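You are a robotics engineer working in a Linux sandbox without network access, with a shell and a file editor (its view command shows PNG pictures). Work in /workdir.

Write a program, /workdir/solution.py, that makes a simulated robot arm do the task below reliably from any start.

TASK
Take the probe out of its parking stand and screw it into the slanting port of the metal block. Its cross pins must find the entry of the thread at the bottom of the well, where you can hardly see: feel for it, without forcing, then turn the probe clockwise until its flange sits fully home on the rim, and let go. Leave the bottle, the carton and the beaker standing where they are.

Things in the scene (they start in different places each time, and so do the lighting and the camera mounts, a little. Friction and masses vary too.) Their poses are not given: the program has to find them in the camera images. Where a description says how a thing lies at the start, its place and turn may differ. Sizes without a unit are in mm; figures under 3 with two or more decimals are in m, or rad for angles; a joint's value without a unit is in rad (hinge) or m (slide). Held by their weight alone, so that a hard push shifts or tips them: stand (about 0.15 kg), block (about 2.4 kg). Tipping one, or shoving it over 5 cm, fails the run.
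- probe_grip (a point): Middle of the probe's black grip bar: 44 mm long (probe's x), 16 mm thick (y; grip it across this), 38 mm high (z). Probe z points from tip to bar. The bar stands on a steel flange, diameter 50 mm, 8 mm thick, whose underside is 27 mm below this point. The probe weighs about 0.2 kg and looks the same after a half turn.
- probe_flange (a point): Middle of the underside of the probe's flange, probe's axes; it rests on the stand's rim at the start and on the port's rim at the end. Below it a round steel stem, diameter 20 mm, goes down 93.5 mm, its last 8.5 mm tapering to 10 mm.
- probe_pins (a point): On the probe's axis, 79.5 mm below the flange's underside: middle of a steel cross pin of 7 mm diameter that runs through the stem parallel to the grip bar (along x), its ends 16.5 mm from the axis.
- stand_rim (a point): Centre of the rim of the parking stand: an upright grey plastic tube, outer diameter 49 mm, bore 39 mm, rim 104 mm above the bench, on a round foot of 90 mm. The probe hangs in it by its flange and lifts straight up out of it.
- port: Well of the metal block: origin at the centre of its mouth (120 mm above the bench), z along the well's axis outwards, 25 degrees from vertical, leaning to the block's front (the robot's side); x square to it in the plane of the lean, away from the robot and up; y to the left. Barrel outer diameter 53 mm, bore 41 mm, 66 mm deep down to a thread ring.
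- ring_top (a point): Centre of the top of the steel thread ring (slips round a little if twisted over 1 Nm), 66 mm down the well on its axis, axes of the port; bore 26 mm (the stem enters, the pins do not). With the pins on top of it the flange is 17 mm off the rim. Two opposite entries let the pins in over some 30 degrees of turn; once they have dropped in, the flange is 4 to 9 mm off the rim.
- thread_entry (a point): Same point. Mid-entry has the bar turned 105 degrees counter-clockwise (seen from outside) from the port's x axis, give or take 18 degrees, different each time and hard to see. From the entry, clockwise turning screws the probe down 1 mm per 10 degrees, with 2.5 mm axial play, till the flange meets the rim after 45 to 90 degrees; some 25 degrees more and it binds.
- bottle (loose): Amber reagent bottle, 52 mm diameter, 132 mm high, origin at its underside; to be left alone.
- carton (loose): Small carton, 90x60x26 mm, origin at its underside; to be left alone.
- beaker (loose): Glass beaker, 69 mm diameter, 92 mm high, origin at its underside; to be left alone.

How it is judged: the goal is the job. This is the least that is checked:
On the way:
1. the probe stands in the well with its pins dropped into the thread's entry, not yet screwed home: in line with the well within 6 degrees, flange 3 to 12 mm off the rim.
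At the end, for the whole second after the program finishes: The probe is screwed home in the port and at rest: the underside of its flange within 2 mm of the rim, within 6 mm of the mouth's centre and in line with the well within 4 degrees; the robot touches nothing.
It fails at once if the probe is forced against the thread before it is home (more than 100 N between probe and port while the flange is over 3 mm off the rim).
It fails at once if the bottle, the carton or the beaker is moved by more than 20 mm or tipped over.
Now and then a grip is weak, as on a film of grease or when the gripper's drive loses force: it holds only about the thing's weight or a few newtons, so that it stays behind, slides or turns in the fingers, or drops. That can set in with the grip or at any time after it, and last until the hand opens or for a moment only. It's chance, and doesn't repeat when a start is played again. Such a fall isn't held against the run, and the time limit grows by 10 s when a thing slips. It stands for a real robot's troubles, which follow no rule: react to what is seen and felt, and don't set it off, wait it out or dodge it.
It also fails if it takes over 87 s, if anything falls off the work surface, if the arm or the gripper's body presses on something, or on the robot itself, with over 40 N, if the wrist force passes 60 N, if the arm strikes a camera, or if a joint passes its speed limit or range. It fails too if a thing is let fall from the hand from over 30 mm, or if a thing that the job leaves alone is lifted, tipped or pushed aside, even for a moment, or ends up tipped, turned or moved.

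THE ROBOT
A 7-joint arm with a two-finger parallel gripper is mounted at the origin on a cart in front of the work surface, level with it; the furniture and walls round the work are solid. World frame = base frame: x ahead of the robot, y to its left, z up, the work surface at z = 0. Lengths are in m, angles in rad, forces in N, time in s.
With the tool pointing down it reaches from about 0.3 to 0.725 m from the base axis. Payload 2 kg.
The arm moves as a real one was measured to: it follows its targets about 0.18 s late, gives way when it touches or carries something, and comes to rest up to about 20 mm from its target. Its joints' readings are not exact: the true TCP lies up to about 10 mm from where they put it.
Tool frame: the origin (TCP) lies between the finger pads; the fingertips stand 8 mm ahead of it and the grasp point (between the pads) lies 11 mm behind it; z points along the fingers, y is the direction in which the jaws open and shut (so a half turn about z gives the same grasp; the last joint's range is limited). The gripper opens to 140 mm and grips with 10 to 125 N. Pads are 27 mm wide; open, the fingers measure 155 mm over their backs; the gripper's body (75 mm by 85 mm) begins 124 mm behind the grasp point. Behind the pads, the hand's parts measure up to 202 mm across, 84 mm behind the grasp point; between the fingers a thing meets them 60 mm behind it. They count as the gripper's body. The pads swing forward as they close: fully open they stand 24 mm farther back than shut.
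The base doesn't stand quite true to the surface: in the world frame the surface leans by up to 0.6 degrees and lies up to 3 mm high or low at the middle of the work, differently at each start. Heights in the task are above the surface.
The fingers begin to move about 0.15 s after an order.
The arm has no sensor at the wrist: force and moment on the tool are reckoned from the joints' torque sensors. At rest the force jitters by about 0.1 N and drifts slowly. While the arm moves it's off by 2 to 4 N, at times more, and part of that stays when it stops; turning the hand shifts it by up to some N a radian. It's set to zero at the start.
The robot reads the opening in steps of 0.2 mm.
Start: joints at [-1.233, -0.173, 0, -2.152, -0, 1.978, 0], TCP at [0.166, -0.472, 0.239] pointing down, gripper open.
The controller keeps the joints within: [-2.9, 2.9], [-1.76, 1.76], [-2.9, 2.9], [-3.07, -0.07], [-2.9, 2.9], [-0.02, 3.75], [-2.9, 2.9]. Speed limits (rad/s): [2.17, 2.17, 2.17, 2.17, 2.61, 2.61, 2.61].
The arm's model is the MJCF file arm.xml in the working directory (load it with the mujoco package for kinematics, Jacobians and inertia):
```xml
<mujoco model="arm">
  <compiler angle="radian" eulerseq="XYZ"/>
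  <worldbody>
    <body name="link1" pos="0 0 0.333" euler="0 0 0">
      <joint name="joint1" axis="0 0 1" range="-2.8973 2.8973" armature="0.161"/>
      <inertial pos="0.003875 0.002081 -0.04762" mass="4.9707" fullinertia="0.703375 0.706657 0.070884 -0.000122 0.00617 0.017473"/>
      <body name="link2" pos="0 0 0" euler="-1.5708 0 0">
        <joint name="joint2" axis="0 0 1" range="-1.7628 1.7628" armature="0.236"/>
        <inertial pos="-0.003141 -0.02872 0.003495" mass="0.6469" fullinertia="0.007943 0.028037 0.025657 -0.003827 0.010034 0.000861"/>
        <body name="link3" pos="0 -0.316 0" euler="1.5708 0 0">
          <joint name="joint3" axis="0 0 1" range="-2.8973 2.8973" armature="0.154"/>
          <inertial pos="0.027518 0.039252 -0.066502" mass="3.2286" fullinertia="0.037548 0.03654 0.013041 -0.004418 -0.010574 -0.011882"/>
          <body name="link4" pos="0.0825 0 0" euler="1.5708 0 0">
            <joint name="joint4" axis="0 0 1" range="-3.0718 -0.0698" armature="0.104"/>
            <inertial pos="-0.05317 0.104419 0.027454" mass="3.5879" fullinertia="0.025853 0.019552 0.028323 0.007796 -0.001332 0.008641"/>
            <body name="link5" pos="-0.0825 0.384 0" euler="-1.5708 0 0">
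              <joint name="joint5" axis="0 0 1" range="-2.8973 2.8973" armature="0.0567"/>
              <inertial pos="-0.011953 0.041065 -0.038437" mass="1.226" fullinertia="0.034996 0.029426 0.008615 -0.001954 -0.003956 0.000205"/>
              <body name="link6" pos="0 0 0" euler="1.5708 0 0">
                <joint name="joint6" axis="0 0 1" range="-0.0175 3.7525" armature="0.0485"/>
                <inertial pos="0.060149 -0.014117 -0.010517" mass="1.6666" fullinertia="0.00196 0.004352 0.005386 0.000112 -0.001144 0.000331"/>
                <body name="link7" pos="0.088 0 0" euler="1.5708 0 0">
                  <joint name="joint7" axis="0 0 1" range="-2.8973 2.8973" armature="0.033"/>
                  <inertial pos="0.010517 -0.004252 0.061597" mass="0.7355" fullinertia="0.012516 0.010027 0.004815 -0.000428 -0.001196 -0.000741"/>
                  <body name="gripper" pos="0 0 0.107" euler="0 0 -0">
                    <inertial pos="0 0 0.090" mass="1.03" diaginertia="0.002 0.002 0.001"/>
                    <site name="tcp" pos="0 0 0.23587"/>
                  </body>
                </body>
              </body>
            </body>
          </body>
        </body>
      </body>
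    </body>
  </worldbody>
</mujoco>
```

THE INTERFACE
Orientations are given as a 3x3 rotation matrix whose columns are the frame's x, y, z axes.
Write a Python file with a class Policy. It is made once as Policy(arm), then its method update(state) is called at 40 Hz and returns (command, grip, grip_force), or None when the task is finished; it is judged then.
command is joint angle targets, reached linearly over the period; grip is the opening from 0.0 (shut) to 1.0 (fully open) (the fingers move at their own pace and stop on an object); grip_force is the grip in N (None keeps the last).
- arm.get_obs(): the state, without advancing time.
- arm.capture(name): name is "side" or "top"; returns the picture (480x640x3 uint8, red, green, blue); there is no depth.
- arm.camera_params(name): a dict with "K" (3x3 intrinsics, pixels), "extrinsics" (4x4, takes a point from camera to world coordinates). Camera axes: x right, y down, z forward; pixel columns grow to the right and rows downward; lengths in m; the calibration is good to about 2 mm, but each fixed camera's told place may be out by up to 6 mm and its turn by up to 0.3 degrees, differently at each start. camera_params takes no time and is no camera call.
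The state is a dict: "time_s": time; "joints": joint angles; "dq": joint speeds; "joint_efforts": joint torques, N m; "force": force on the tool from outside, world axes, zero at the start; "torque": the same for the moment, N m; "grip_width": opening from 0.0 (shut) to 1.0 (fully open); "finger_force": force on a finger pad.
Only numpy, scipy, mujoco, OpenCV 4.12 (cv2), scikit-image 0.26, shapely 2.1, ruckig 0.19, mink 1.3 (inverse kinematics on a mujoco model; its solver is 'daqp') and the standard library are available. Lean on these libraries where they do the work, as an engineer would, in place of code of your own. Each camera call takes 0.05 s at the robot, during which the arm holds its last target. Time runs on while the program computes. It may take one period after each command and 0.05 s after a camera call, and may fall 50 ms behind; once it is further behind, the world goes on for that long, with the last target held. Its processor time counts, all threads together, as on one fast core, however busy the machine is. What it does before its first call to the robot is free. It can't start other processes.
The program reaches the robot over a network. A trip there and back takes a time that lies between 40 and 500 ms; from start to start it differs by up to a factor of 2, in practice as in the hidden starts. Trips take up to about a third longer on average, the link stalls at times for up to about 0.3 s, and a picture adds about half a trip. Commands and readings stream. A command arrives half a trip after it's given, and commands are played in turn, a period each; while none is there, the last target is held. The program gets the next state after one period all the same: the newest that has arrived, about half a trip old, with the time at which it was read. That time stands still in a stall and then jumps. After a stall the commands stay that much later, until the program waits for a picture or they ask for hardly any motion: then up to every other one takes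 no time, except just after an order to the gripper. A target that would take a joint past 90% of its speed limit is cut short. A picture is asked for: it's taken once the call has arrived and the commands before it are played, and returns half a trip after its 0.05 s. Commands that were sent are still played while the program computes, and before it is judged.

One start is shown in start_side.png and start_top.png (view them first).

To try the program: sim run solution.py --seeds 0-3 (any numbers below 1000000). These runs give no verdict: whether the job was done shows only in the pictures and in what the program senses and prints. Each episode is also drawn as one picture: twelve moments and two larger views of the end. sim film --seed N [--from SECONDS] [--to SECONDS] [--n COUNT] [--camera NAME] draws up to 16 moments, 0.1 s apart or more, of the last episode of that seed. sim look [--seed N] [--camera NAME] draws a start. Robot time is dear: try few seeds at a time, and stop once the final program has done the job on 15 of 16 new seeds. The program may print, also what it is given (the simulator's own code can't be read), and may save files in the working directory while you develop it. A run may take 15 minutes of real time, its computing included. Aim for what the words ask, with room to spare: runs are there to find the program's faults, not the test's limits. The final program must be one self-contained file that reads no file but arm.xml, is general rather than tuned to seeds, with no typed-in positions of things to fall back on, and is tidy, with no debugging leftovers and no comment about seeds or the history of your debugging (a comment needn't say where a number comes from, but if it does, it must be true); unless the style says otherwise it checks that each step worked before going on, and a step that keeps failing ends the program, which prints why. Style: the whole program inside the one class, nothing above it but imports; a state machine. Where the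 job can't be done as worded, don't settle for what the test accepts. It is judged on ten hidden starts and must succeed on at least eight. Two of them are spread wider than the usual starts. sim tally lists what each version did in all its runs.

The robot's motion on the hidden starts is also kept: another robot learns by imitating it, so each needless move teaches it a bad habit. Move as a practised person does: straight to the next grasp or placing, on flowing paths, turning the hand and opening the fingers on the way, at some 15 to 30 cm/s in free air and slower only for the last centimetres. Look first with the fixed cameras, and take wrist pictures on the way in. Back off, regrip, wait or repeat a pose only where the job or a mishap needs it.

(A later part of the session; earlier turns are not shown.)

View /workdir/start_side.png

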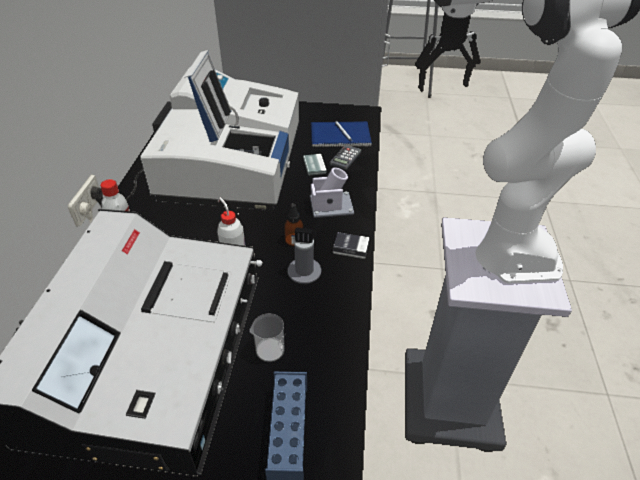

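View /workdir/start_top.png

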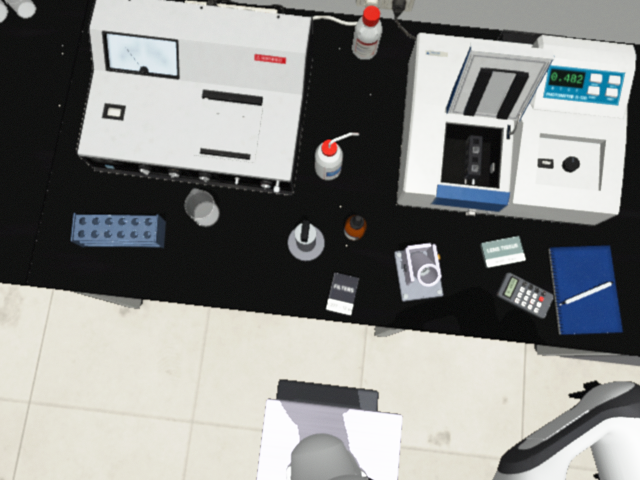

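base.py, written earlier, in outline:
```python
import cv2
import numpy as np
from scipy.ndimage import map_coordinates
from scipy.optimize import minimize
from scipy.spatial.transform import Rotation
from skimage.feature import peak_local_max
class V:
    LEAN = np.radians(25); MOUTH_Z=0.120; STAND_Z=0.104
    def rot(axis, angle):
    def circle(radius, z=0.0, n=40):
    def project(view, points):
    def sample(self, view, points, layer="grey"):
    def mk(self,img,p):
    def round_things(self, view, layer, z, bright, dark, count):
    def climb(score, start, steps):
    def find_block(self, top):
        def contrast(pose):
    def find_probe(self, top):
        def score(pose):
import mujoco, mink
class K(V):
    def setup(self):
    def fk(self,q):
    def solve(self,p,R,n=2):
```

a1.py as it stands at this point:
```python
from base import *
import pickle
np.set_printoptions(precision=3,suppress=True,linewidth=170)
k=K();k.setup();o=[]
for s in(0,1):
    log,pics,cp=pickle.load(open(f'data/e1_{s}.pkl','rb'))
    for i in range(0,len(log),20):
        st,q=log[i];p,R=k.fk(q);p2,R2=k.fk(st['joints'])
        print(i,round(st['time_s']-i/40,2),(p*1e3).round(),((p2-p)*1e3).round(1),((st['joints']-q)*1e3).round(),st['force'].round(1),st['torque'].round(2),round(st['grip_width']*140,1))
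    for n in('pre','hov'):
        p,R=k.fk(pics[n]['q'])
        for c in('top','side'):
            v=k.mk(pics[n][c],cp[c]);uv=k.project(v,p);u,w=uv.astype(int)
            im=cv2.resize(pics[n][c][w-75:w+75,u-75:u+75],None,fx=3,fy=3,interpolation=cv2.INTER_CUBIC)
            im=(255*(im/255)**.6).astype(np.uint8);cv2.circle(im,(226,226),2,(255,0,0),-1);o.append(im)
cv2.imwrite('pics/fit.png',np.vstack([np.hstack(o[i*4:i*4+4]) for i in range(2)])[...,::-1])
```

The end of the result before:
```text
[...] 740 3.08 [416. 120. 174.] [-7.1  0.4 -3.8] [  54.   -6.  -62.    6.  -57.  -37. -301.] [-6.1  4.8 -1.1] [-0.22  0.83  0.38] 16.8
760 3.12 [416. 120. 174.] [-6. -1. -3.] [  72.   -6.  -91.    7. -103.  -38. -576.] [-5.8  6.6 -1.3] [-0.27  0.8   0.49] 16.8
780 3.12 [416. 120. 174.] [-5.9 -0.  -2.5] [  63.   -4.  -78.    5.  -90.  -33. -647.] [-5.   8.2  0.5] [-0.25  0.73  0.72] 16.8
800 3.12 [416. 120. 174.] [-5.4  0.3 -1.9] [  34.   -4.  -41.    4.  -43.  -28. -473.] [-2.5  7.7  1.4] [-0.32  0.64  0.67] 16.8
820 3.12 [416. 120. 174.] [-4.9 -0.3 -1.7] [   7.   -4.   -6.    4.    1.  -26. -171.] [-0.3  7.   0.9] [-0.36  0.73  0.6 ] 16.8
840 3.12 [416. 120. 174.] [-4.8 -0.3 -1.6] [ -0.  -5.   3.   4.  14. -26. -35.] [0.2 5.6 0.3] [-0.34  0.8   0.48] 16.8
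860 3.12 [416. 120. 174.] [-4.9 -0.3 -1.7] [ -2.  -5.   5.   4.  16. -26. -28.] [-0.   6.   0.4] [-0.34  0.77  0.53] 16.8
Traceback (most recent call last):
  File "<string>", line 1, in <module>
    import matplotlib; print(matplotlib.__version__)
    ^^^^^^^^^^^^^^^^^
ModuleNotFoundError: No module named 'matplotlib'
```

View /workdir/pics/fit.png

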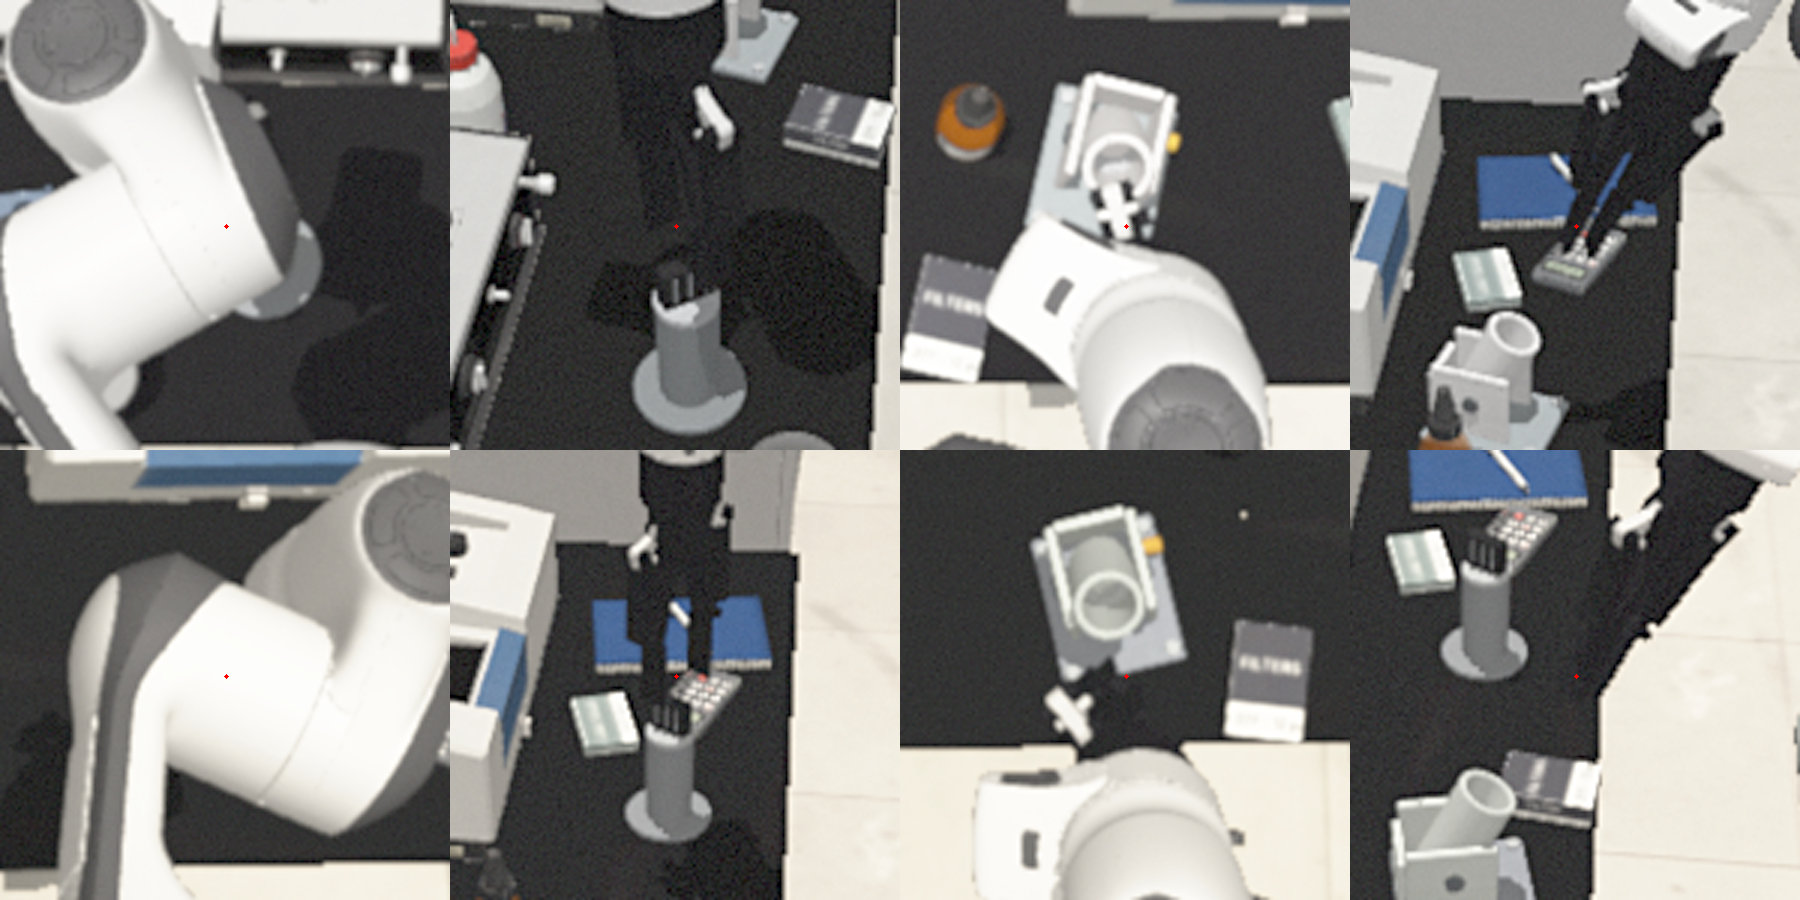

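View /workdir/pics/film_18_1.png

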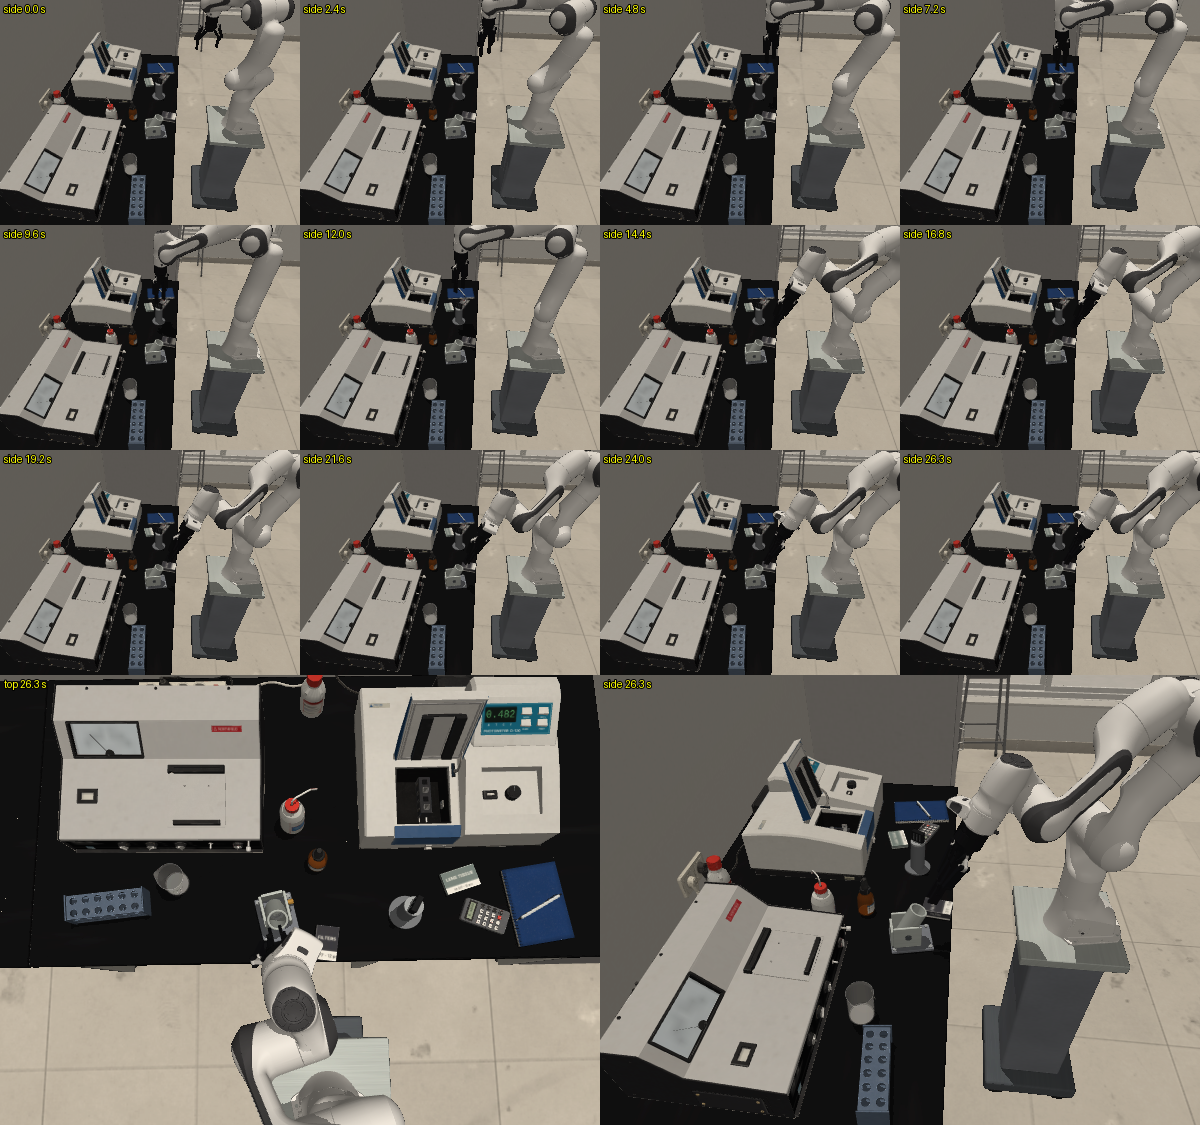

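```bash
cd /workdir; cat > a2.py <<'E'
from base import *
import pickle
from scipy.signal import savgol_filter
from scipy.optimize import least_squares
np.set_printoptions(precision=3,suppress=True,linewidth=170)
k=K();k.setup();m,d=k.model,k.data
def plot(rows,fn,W=1700,H=150):
    o=[]
    for name,cs in rows:
        im=np.full((H,W,3),255,np.uint8);cs=np.array(cs,float);lo,hi=np.nanmin(cs),np.nanmax(cs)+1e-9
        y=lambda v:(H-5-(v-lo)/(hi-lo)*(H-10))
        cv2.line(im,(0,int(y(0))),(W,int(y(0))),(200,200,200))
        for c,col in zip(cs,[(0,0,255),(0,160,0),(255,0,0),(0,0,0)]): cv2.polylines(im,[np.c_[np.linspace(0,W,len(c)),y(c)].astype(np.int32)],False,col,1,cv2.LINE_AA)
        cv2.putText(im,f'{name} [{lo:.2f},{hi:.2f}]',(5,15),0,.5,(0,0,0));im[-1]=0;o.append(im)
    cv2.imwrite(fn,np.vstack(o))
if __name__=='__main__':
  rows=[]
  for s in(0,1):
    log,pics,cp=pickle.load(open(f'data/e1_{s}.pkl','rb'));log=log[1:]
    g=lambda n:np.array([l[0][n] for l in log]);t,q,dq,ef,F,T=map(g,('time_s','joints','dq','joint_efforts','force','torque'));qc=np.array([l[1] for l in log])
    off=t-np.arange(len(t))/40;print(np.diff(t)[40:80])
    seg=np.cumsum(np.r_[0,np.diff(off)>.5]);tc=np.arange(len(t))/40+np.array([np.quantile(off[seg==j],.9) for j in seg])
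    J=[];Md=[];G=[];ddq=savgol_filter(dq,9,2,deriv=1,delta=.025,axis=0)
    for i in range(len(t)):
        d.qpos[:]=q[i];d.qvel[:]=0;mujoco.mj_forward(m,d);G.append(d.qfrc_bias.copy());j=np.zeros((6,7));mujoco.mj_jacSite(m,d,j[:3],j[3:],0);J.append(j)
        d.qvel[:]=dq[i];d.qacc[:]=ddq[i];mujoco.mj_inverse(m,d);Md.append(d.qfrc_inverse-G[-1])
    J,Md,G=map(np.array,(J,Md,G))
    def tau(x):
        e=np.array([np.interp(t-x[0],tc,qc[:,j]) for j in range(7)]).T-q
        W=np.einsum('nij,nj->ni',J,e)*np.repeat(x[1:3],3)-np.einsum('nij,nj->ni',J,dq)*np.repeat(x[3:5],3)
        return np.einsum('nij,ni->nj',J,W)+e*x[5:12]-dq*x[12:19]-Md
    x0=np.r_[.3,750,15,37,2,40,30,50,25,35,25,10,4,6,5,5,3,2,1,[.5]*7,[0]*7]
    def res(x): return np.r_[((tau(x)-np.sign(dq)*x[19:26]-x[26:])*(abs(dq)>.015)).ravel(),(x[5:12]/x0[5:12]-1)*20]
    r=least_squares(res,x0,x_scale=abs(x0)+.1,loss='soft_l1',f_scale=.2);print(r.x[:5],r.x[5:].reshape(-1,7),np.std(r.fun),sep='\n')
    if s==0: rows+=[(f'j{j}',[tau(r.x)[:,j],np.tanh(dq[:,j]/.01)*r.x[19+j],(ef-G-Md)[:,j],-np.einsum('nij,ni->nj',J,np.c_[F,T])[:,j]]) for j in range(7)]
  plot(rows,'pics/p.png')
E
python a2.py
```

View /workdir/pics/p.png

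```text
[0.05  0.033 0.025 0.008 0.025 0.042 0.025 0.025 0.017 0.017 0.033 0.025 0.033 0.025 0.025 0.017 0.025 0.033 0.025 0.017 0.025 0.033 0.017 0.008 0.025 0.05  0.025 0.025
 0.017 0.025 0.033 0.025 0.025 0.025 0.025 0.025 0.025 0.025 0.017 0.017]
[  0.313 152.676   1.569  22.327   0.232]
[[39.8   31.8   33.444 -4.872 34.916 24.825  7.43 ]
 [ 7.401  7.182  3.913 -0.354  5.434  2.702  1.291]
 [ 0.72   0.503  0.597  0.029  0.815  1.146  0.195]
 [-0.114 -0.747  0.136  0.657 -0.078  0.099 -0.012]]
0.3606371593588149
[0.025 0.025 0.033 0.025 0.025 0.025 0.025 0.025 0.025 0.025 0.017 0.025 0.033 0.025 0.017 0.017 0.025 0.042 0.025 0.025 0.025 0.025 0.025 0.025 0.025 0.017 0.025 0.025
 0.033 0.025 0.017 0.025 0.025 0.025 0.025 0.025 0.033 0.025 0.025 0.025]
[  0.348 138.269  -1.44   21.584  -0.464]
[[25.308 30.105 49.679 -3.956 34.786 16.809  9.801]
 [ 6.463  7.929  5.93  -0.479  7.069  2.238  2.097]
 [ 0.456  0.439  0.818  0.106  0.594  0.743  0.23 ]
 [-0.152 -0.569  0.335  0.543  0.055  0.033 -0.088]]
0.34902749662393556
```

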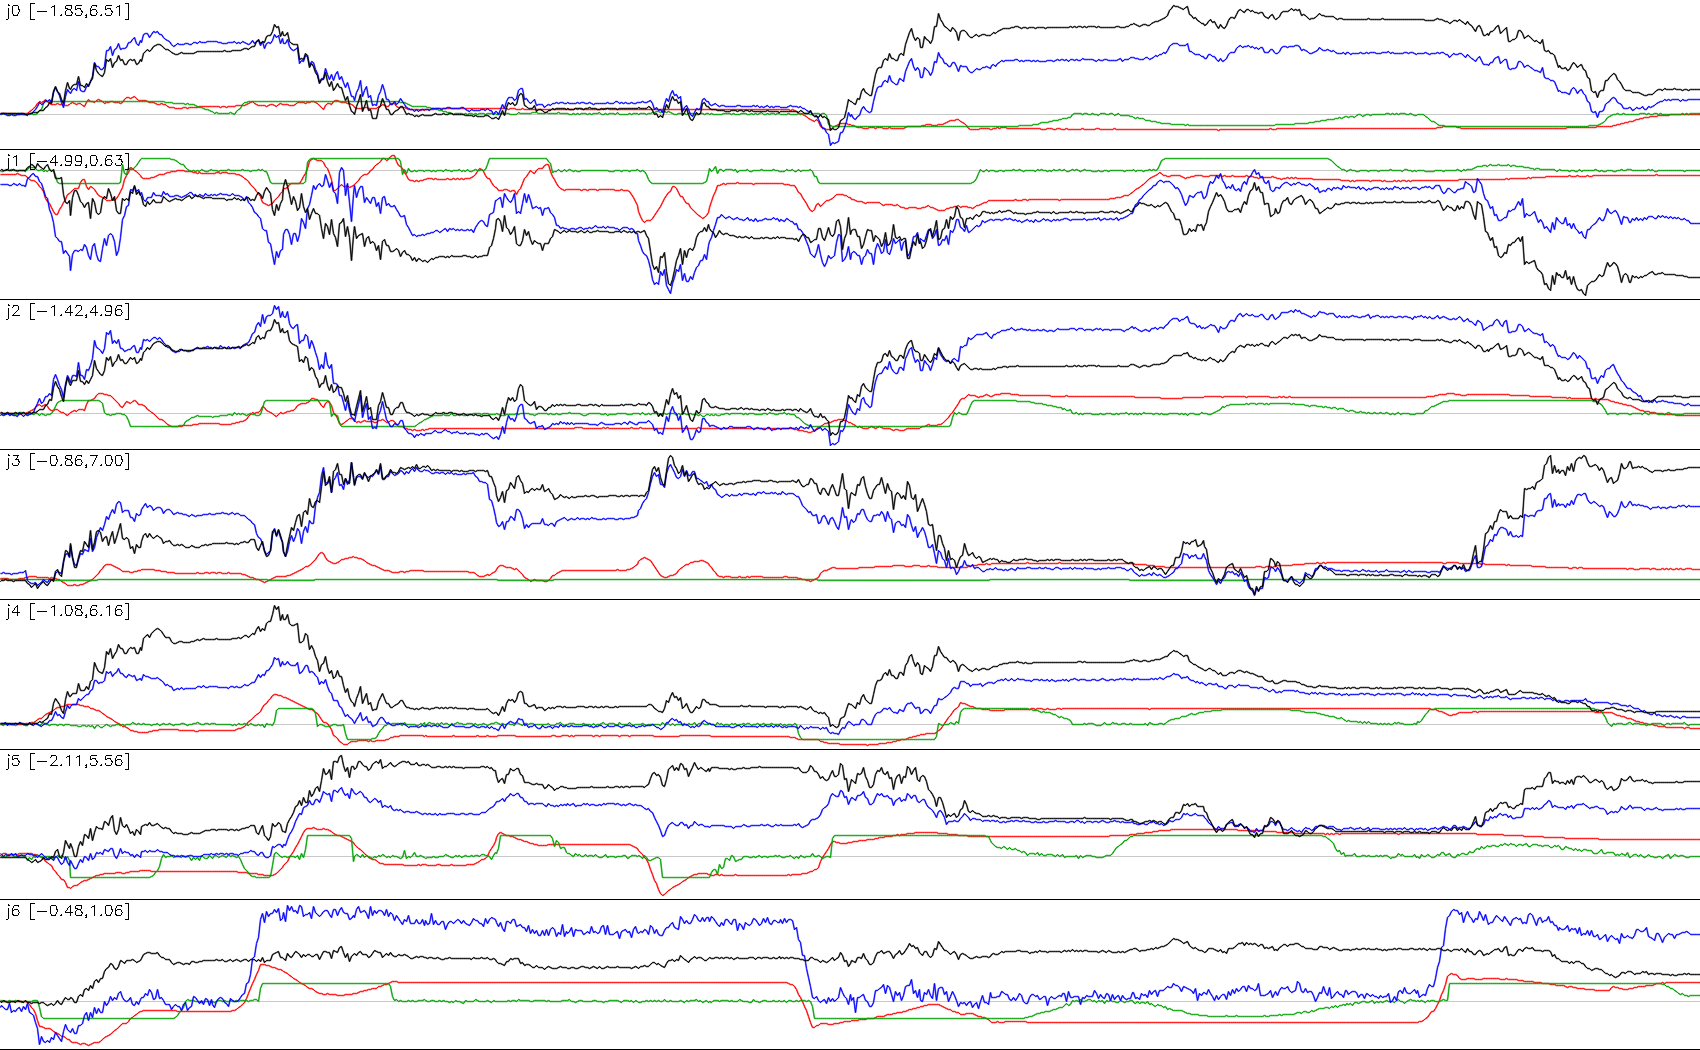

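```bash
cd /workdir; python - <<'E'
s=open('a2.py').read()
s=s.replace("-dq*x[12:19]-Md","-dq*x[12:19]")
a=s.index("    x0=");b=s.index("  plot(rows,'p")
s=s[:a]+'''    Z=np.array([k.fk(a)[1][:,2] for a in q])
    x0=np.r_[.3,750,15,37,2,40,30,50,25,35,25,10,4,6,5,5,3,2,1,[0]*7,.2]
    mot=lambda x:ef-G+np.einsum('nij,ni->nj',J,np.c_[F,T-np.cross(Z*x[-1],F)])
    res=lambda x:(tau(x)-mot(x)+x[19:26]).ravel()
    r=least_squares(res,x0,x_scale=abs(x0)+.1,loss='soft_l1',f_scale=.1);print(r.x[:5],r.x[5:-1].reshape(-1,7),r.x[-1],np.std(r.fun.reshape(-1,7),0),sep='\\n')
    if s==0: rows+=[(f'j{j}',[tau(r.x)[:,j]-Md[:,j],np.tanh(dq[:,j]/.01)*.5,(mot(r.x)-Md-r.x[19:26])[:,j]]) for j in range(7)]
'''+s[b:]
open('a2.py','w').write(s.replace(";print(np.diff(t)[40:80])",""))
E
python a2.py
```

View /workdir/pics/p.png

```text
[ 0.341 94.695 -5.756  9.121 -1.068]
[[43.549 63.533 55.411 37.048 30.096 18.92  19.175]
 [ 7.521 12.49   5.987  8.174  4.472  1.911  2.771]
 [-0.222  0.157 -0.157 -0.077 -0.336 -0.348  0.01 ]]
0.17902765899664094
[0.213 0.609 0.254 0.642 0.267 0.316 0.188]
[  0.406 109.505   1.07    9.008   0.301]
[[58.236 33.791 42.965 45.381 40.484 18.729 19.291]
 [ 9.322  5.847  5.829  9.966  3.952  1.335  2.534]
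 [-0.101 -0.196  0.25   0.28  -0.406 -0.001 -0.084]]
0.350829013924334
[0.252 0.641 0.209 0.605 0.232 0.347 0.14 ]
```

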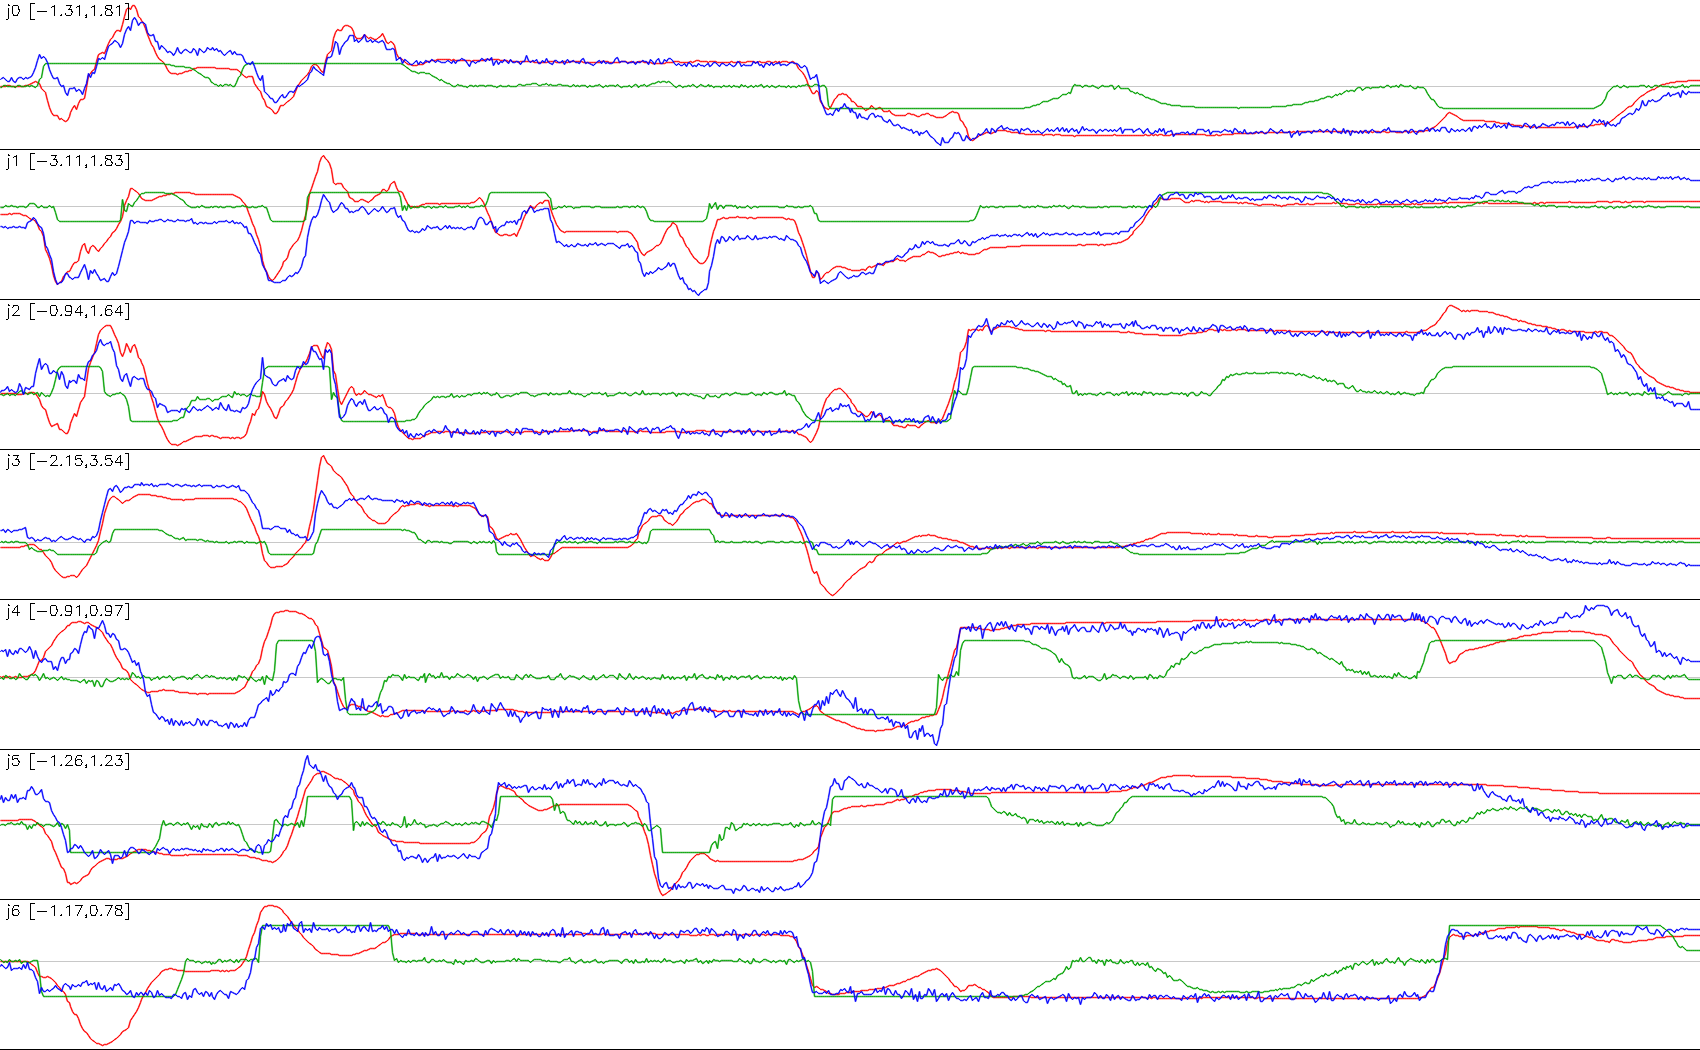

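```bash
cd /workdir; cat > a3.py <<'E'
from a2 import *
from scipy.ndimage import maximum_filter1d
D=[]
for s in(0,1):
    log,pics,cp=pickle.load(open(f'data/e1_{s}.pkl','rb'));log=log[1:]
    g=lambda n:np.array([l[0][n] for l in log]);t,q,dq,ef,F,T=map(g,('time_s','joints','dq','joint_efforts','force','torque'));qc=np.array([l[1] for l in log])
    J=[];G=[];Z=[]
    for i in range(len(t)):
        d.qpos[:]=q[i];d.qvel[:]=0;mujoco.mj_forward(m,d);G.append(d.qfrc_bias.copy());j=np.zeros((6,7));mujoco.mj_jacSite(m,d,j[:3],j[3:],0);J.append(j);Z.append(d.site_xmat[0][2::3].copy())
    J,G,Z=map(np.array,(J,G,Z))
    e=np.roll(qc,20,0)-q; ok=(abs(np.roll(qc,24,0)-np.roll(qc,15,0)).max(1)<.004)&(np.arange(len(t))>30)
    print(ok.sum())
    D.append([a[ok] for a in(J,G,Z,e,dq,ef,F,T)])
    for a,b in((0,100),(110,220),(230,300),(300,380),(380,520),(560,700),(700,860)):
        L=np.arange(10,32);print(s,a,L[np.argmin([np.std(np.roll(np.gradient(qc,axis=0)*40,l,0)[a:b]-dq[a:b]) for l in L])],end=' | ')
    print()
J,G,Z,e,dq,ef,F,T=[np.concatenate(x) for x in zip(*D)]
def tau(x):
    W=np.einsum('nij,nj->ni',J,e)*np.repeat(x[:2],3)
    return np.einsum('nij,ni->nj',J,W)+e*x[2:9]-dq*[4,6,5,5,3,2,1]
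mot=lambda x:ef-G+np.einsum('nij,ni->nj',J,np.c_[F,T-np.cross(Z*x[-1],F)])
x0=np.r_[750,15,40,30,50,25,35,25,10,[0]*7,.2]
r=least_squares(lambda x:(tau(x)-mot(x)+x[9:16]).ravel(),x0,x_scale=abs(x0)+.1,loss='soft_l1',f_scale=.1);print(r.x,np.std(r.fun.reshape(-1,7),0))
for kx in(400,750):
  x0[0]=kx;print(kx,np.quantile(tau(x0),[.03,.97],axis=0))
plot([(f'j{j}',[tau(r.x)[:,j],tau(np.r_[400,x0[1:]])[:,j],mot(r.x)[:,j]]) for j in range(7)],'pics/p.png')
E
python a3.py
```

View /workdir/pics/p.png

```text
270
0 0 21 | 0 110 22 | 0 230 23 | 0 300 24 | 0 380 21 | 0 560 22 | 0 700 20 | 
280
1 0 24 | 1 110 24 | 1 230 24 | 1 300 25 | 1 380 24 | 1 560 25 | 1 700 23 | 
[125.359  -0.122  43.695  19.279  43.708  55.467  35.502  14.803  18.509   0.065  -0.218  -0.005  -0.035  -0.091  -0.247  -0.064   0.24 ] [0.128 0.651 0.148 0.434 0.1   0.299 0.099]
400 [[-1.415 -2.452 -1.505  0.983 -0.937 -1.458 -0.446]
 [ 0.793 -0.584  1.435  3.217  0.698  2.318  0.544]]
750 [[-2.131 -3.521 -2.081  1.588 -1.221 -1.735 -0.446]
 [ 0.944 -1.543  1.638  5.361  0.693  3.362  0.544]]
```

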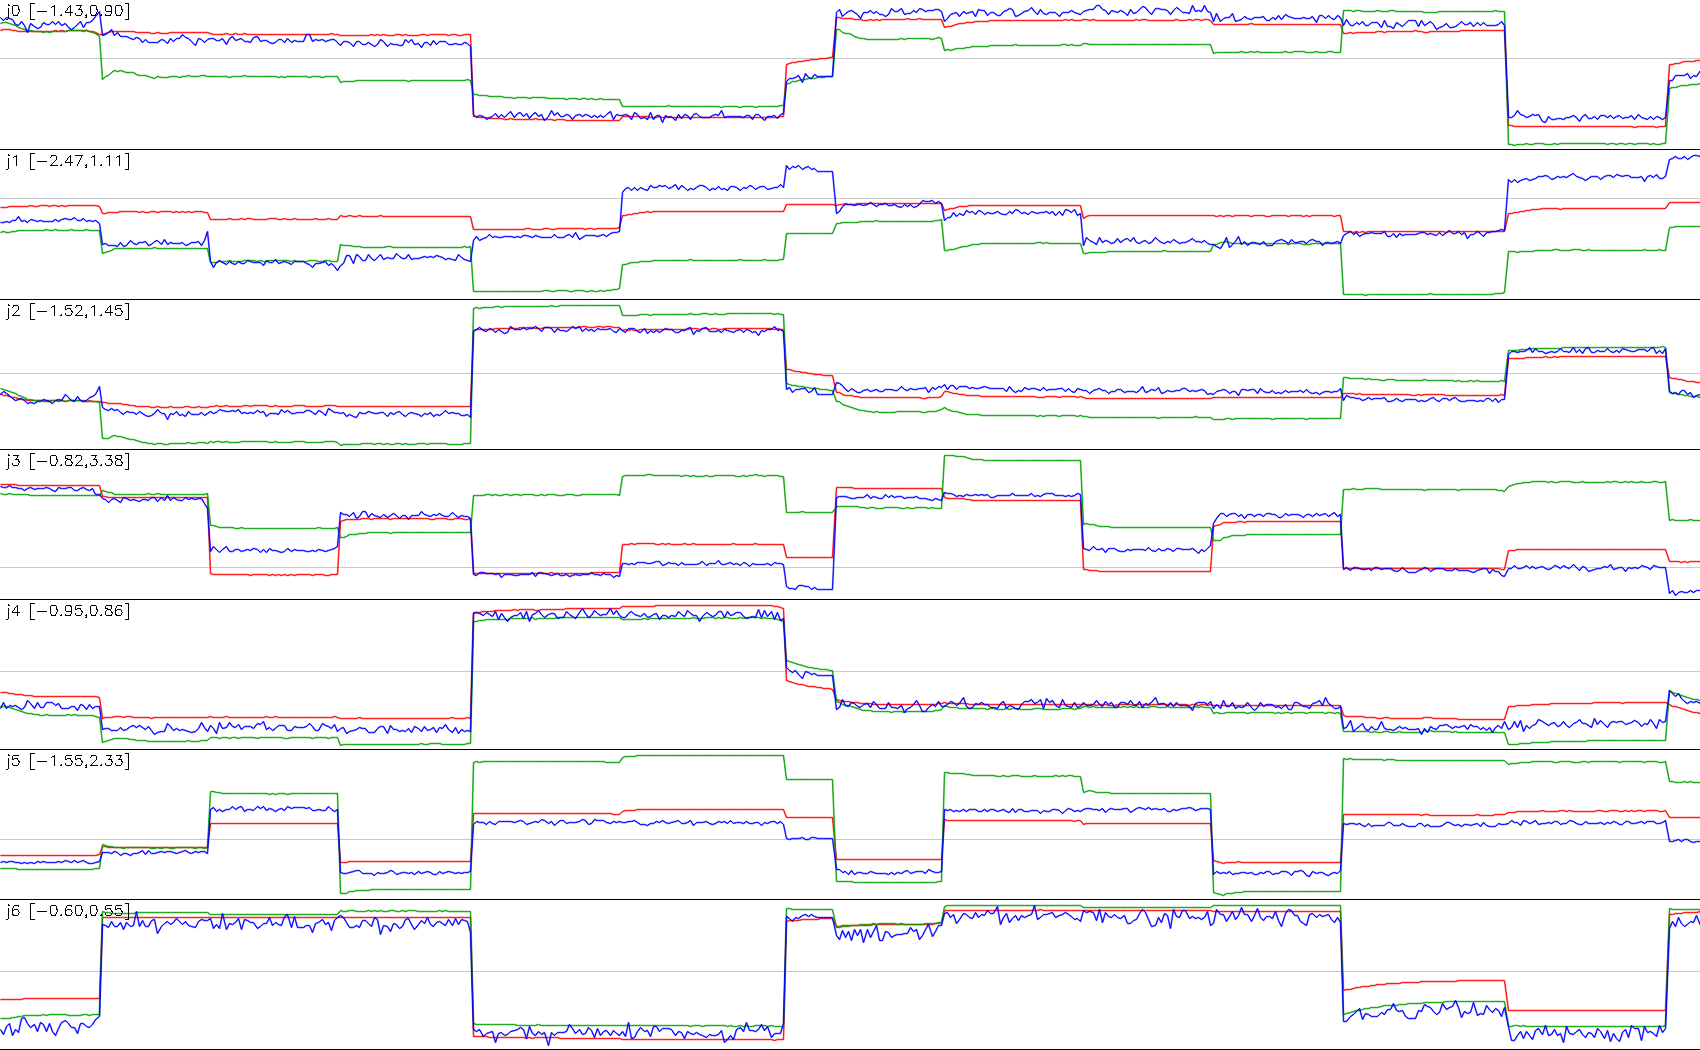

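```bash
cd /workdir; sed '/^def tau/,$d' a3.py > a4.py; cat >> a4.py <<'E'
def Jf(l):
    A=J.copy();A[:,:3]+=np.cross(J[:,3:].transpose(0,2,1),-l*Z[:,None]).transpose(0,2,1);return A
def tau(x):
    A=Jf(x[-2]);W=np.einsum('nij,nj->ni',A,e)*np.repeat(x[:2],3)
    return np.einsum('nij,ni->nj',A,W)+e*x[2:9]-dq*[4,6,5,5,3,2,1]
mot=lambda x:ef-G+np.einsum('nij,ni->nj',J,np.c_[F,T-np.cross(Z*x[-1],F)])
x0=np.r_[750,15,40,30,50,25,35,25,10,[0]*7,.236,.2]
r=least_squares(lambda x:(tau(x)-mot(x)+x[9:16]).ravel(),x0,x_scale=abs(x0)+.1,loss='soft_l1',f_scale=.1);print(r.x,np.std(r.fun.reshape(-1,7),0))
for kx in(400,750):
  x0[0]=kx;print(kx,np.quantile(tau(x0),[.03,.97],axis=0),np.std(tau(x0)-mot(r.x),0))
x0[0]=400;print(tau(x0)[::25])
E
python a4.py
```

```text
270
0 0 21 | 0 110 22 | 0 230 23 | 0 300 24 | 0 380 21 | 0 560 22 | 0 700 20 | 
280
1 0 24 | 1 110 24 | 1 230 24 | 1 300 25 | 1 380 24 | 1 560 25 | 1 700 23 | 
[693.908  17.558  34.066  12.257  53.61   23.347  37.511  14.58    7.925  -0.077   1.017  -0.174  -1.003  -0.035  -0.544  -0.073   0.26    0.241] [0.128 0.25  0.12  0.266 0.069 0.29  0.04 ]
400 [[-0.933 -1.832 -0.734  0.394 -0.748 -0.915 -0.446]
 [ 0.709 -0.186  1.188  2.337  0.743  1.274  0.544]] [0.113 0.447 0.145 0.402 0.072 0.416 0.039]
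750 [[-1.227 -2.843 -0.633  0.555 -0.749 -0.718 -0.446]
 [ 1.    -0.214  1.176  3.784  0.76   1.405  0.544]] [0.172 0.298 0.139 0.327 0.076 0.357 0.039]
[[ 0.746 -0.576 -0.184  2.366 -0.357 -0.708 -0.38 ]
 [ 0.649 -0.535 -0.434  2.335 -0.404 -0.716 -0.355]
 [ 0.445 -1.017 -0.741  2.109 -0.581 -0.37   0.488]
 [ 0.5   -1.504 -0.654  0.551 -0.563  0.786  0.47 ]
 [ 0.495 -1.49  -0.655  0.539 -0.561  0.782  0.471]
 [ 0.408 -1.391 -0.728  1.628 -0.594 -0.89   0.496]
 [ 0.411 -1.393 -0.729  1.624 -0.594 -0.892  0.496]
 [-0.873 -1.765  1.168  0.615  0.689  1.269 -0.437]
 [-0.897 -1.693  1.189  0.616  0.709  1.244 -0.441]
 [-0.883 -0.537  1.094  0.956  0.743  1.273 -0.444]
 [-0.883 -0.538  1.094  0.955  0.731  1.271 -0.446]
 [ 0.691 -0.39  -0.42   2.176 -0.386 -0.903  0.375]
 [ 0.647 -0.354 -0.498  2.141 -0.411 -0.91   0.391]
 [ 0.667 -0.466 -0.442  2.113 -0.38   0.726  0.545]
 [ 0.716 -1.239 -0.452  0.551 -0.367  0.75   0.527]
 [ 0.706 -1.209 -0.473  0.494 -0.367  0.761  0.527]
 [ 0.543 -1.318 -0.532  1.607 -0.393 -0.914  0.544]
 [ 0.552 -1.329 -0.518  1.621 -0.394 -0.913  0.542]
 [ 0.593 -1.831 -0.341  0.709 -0.748  1.187 -0.275]
 [ 0.594 -1.832 -0.358  0.715 -0.746  1.178 -0.247]
 [-0.933 -0.409  0.576  0.733 -0.662  1.241 -0.446]
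 [-0.936 -0.41   0.597  0.741 -0.645  1.243 -0.446]]
```

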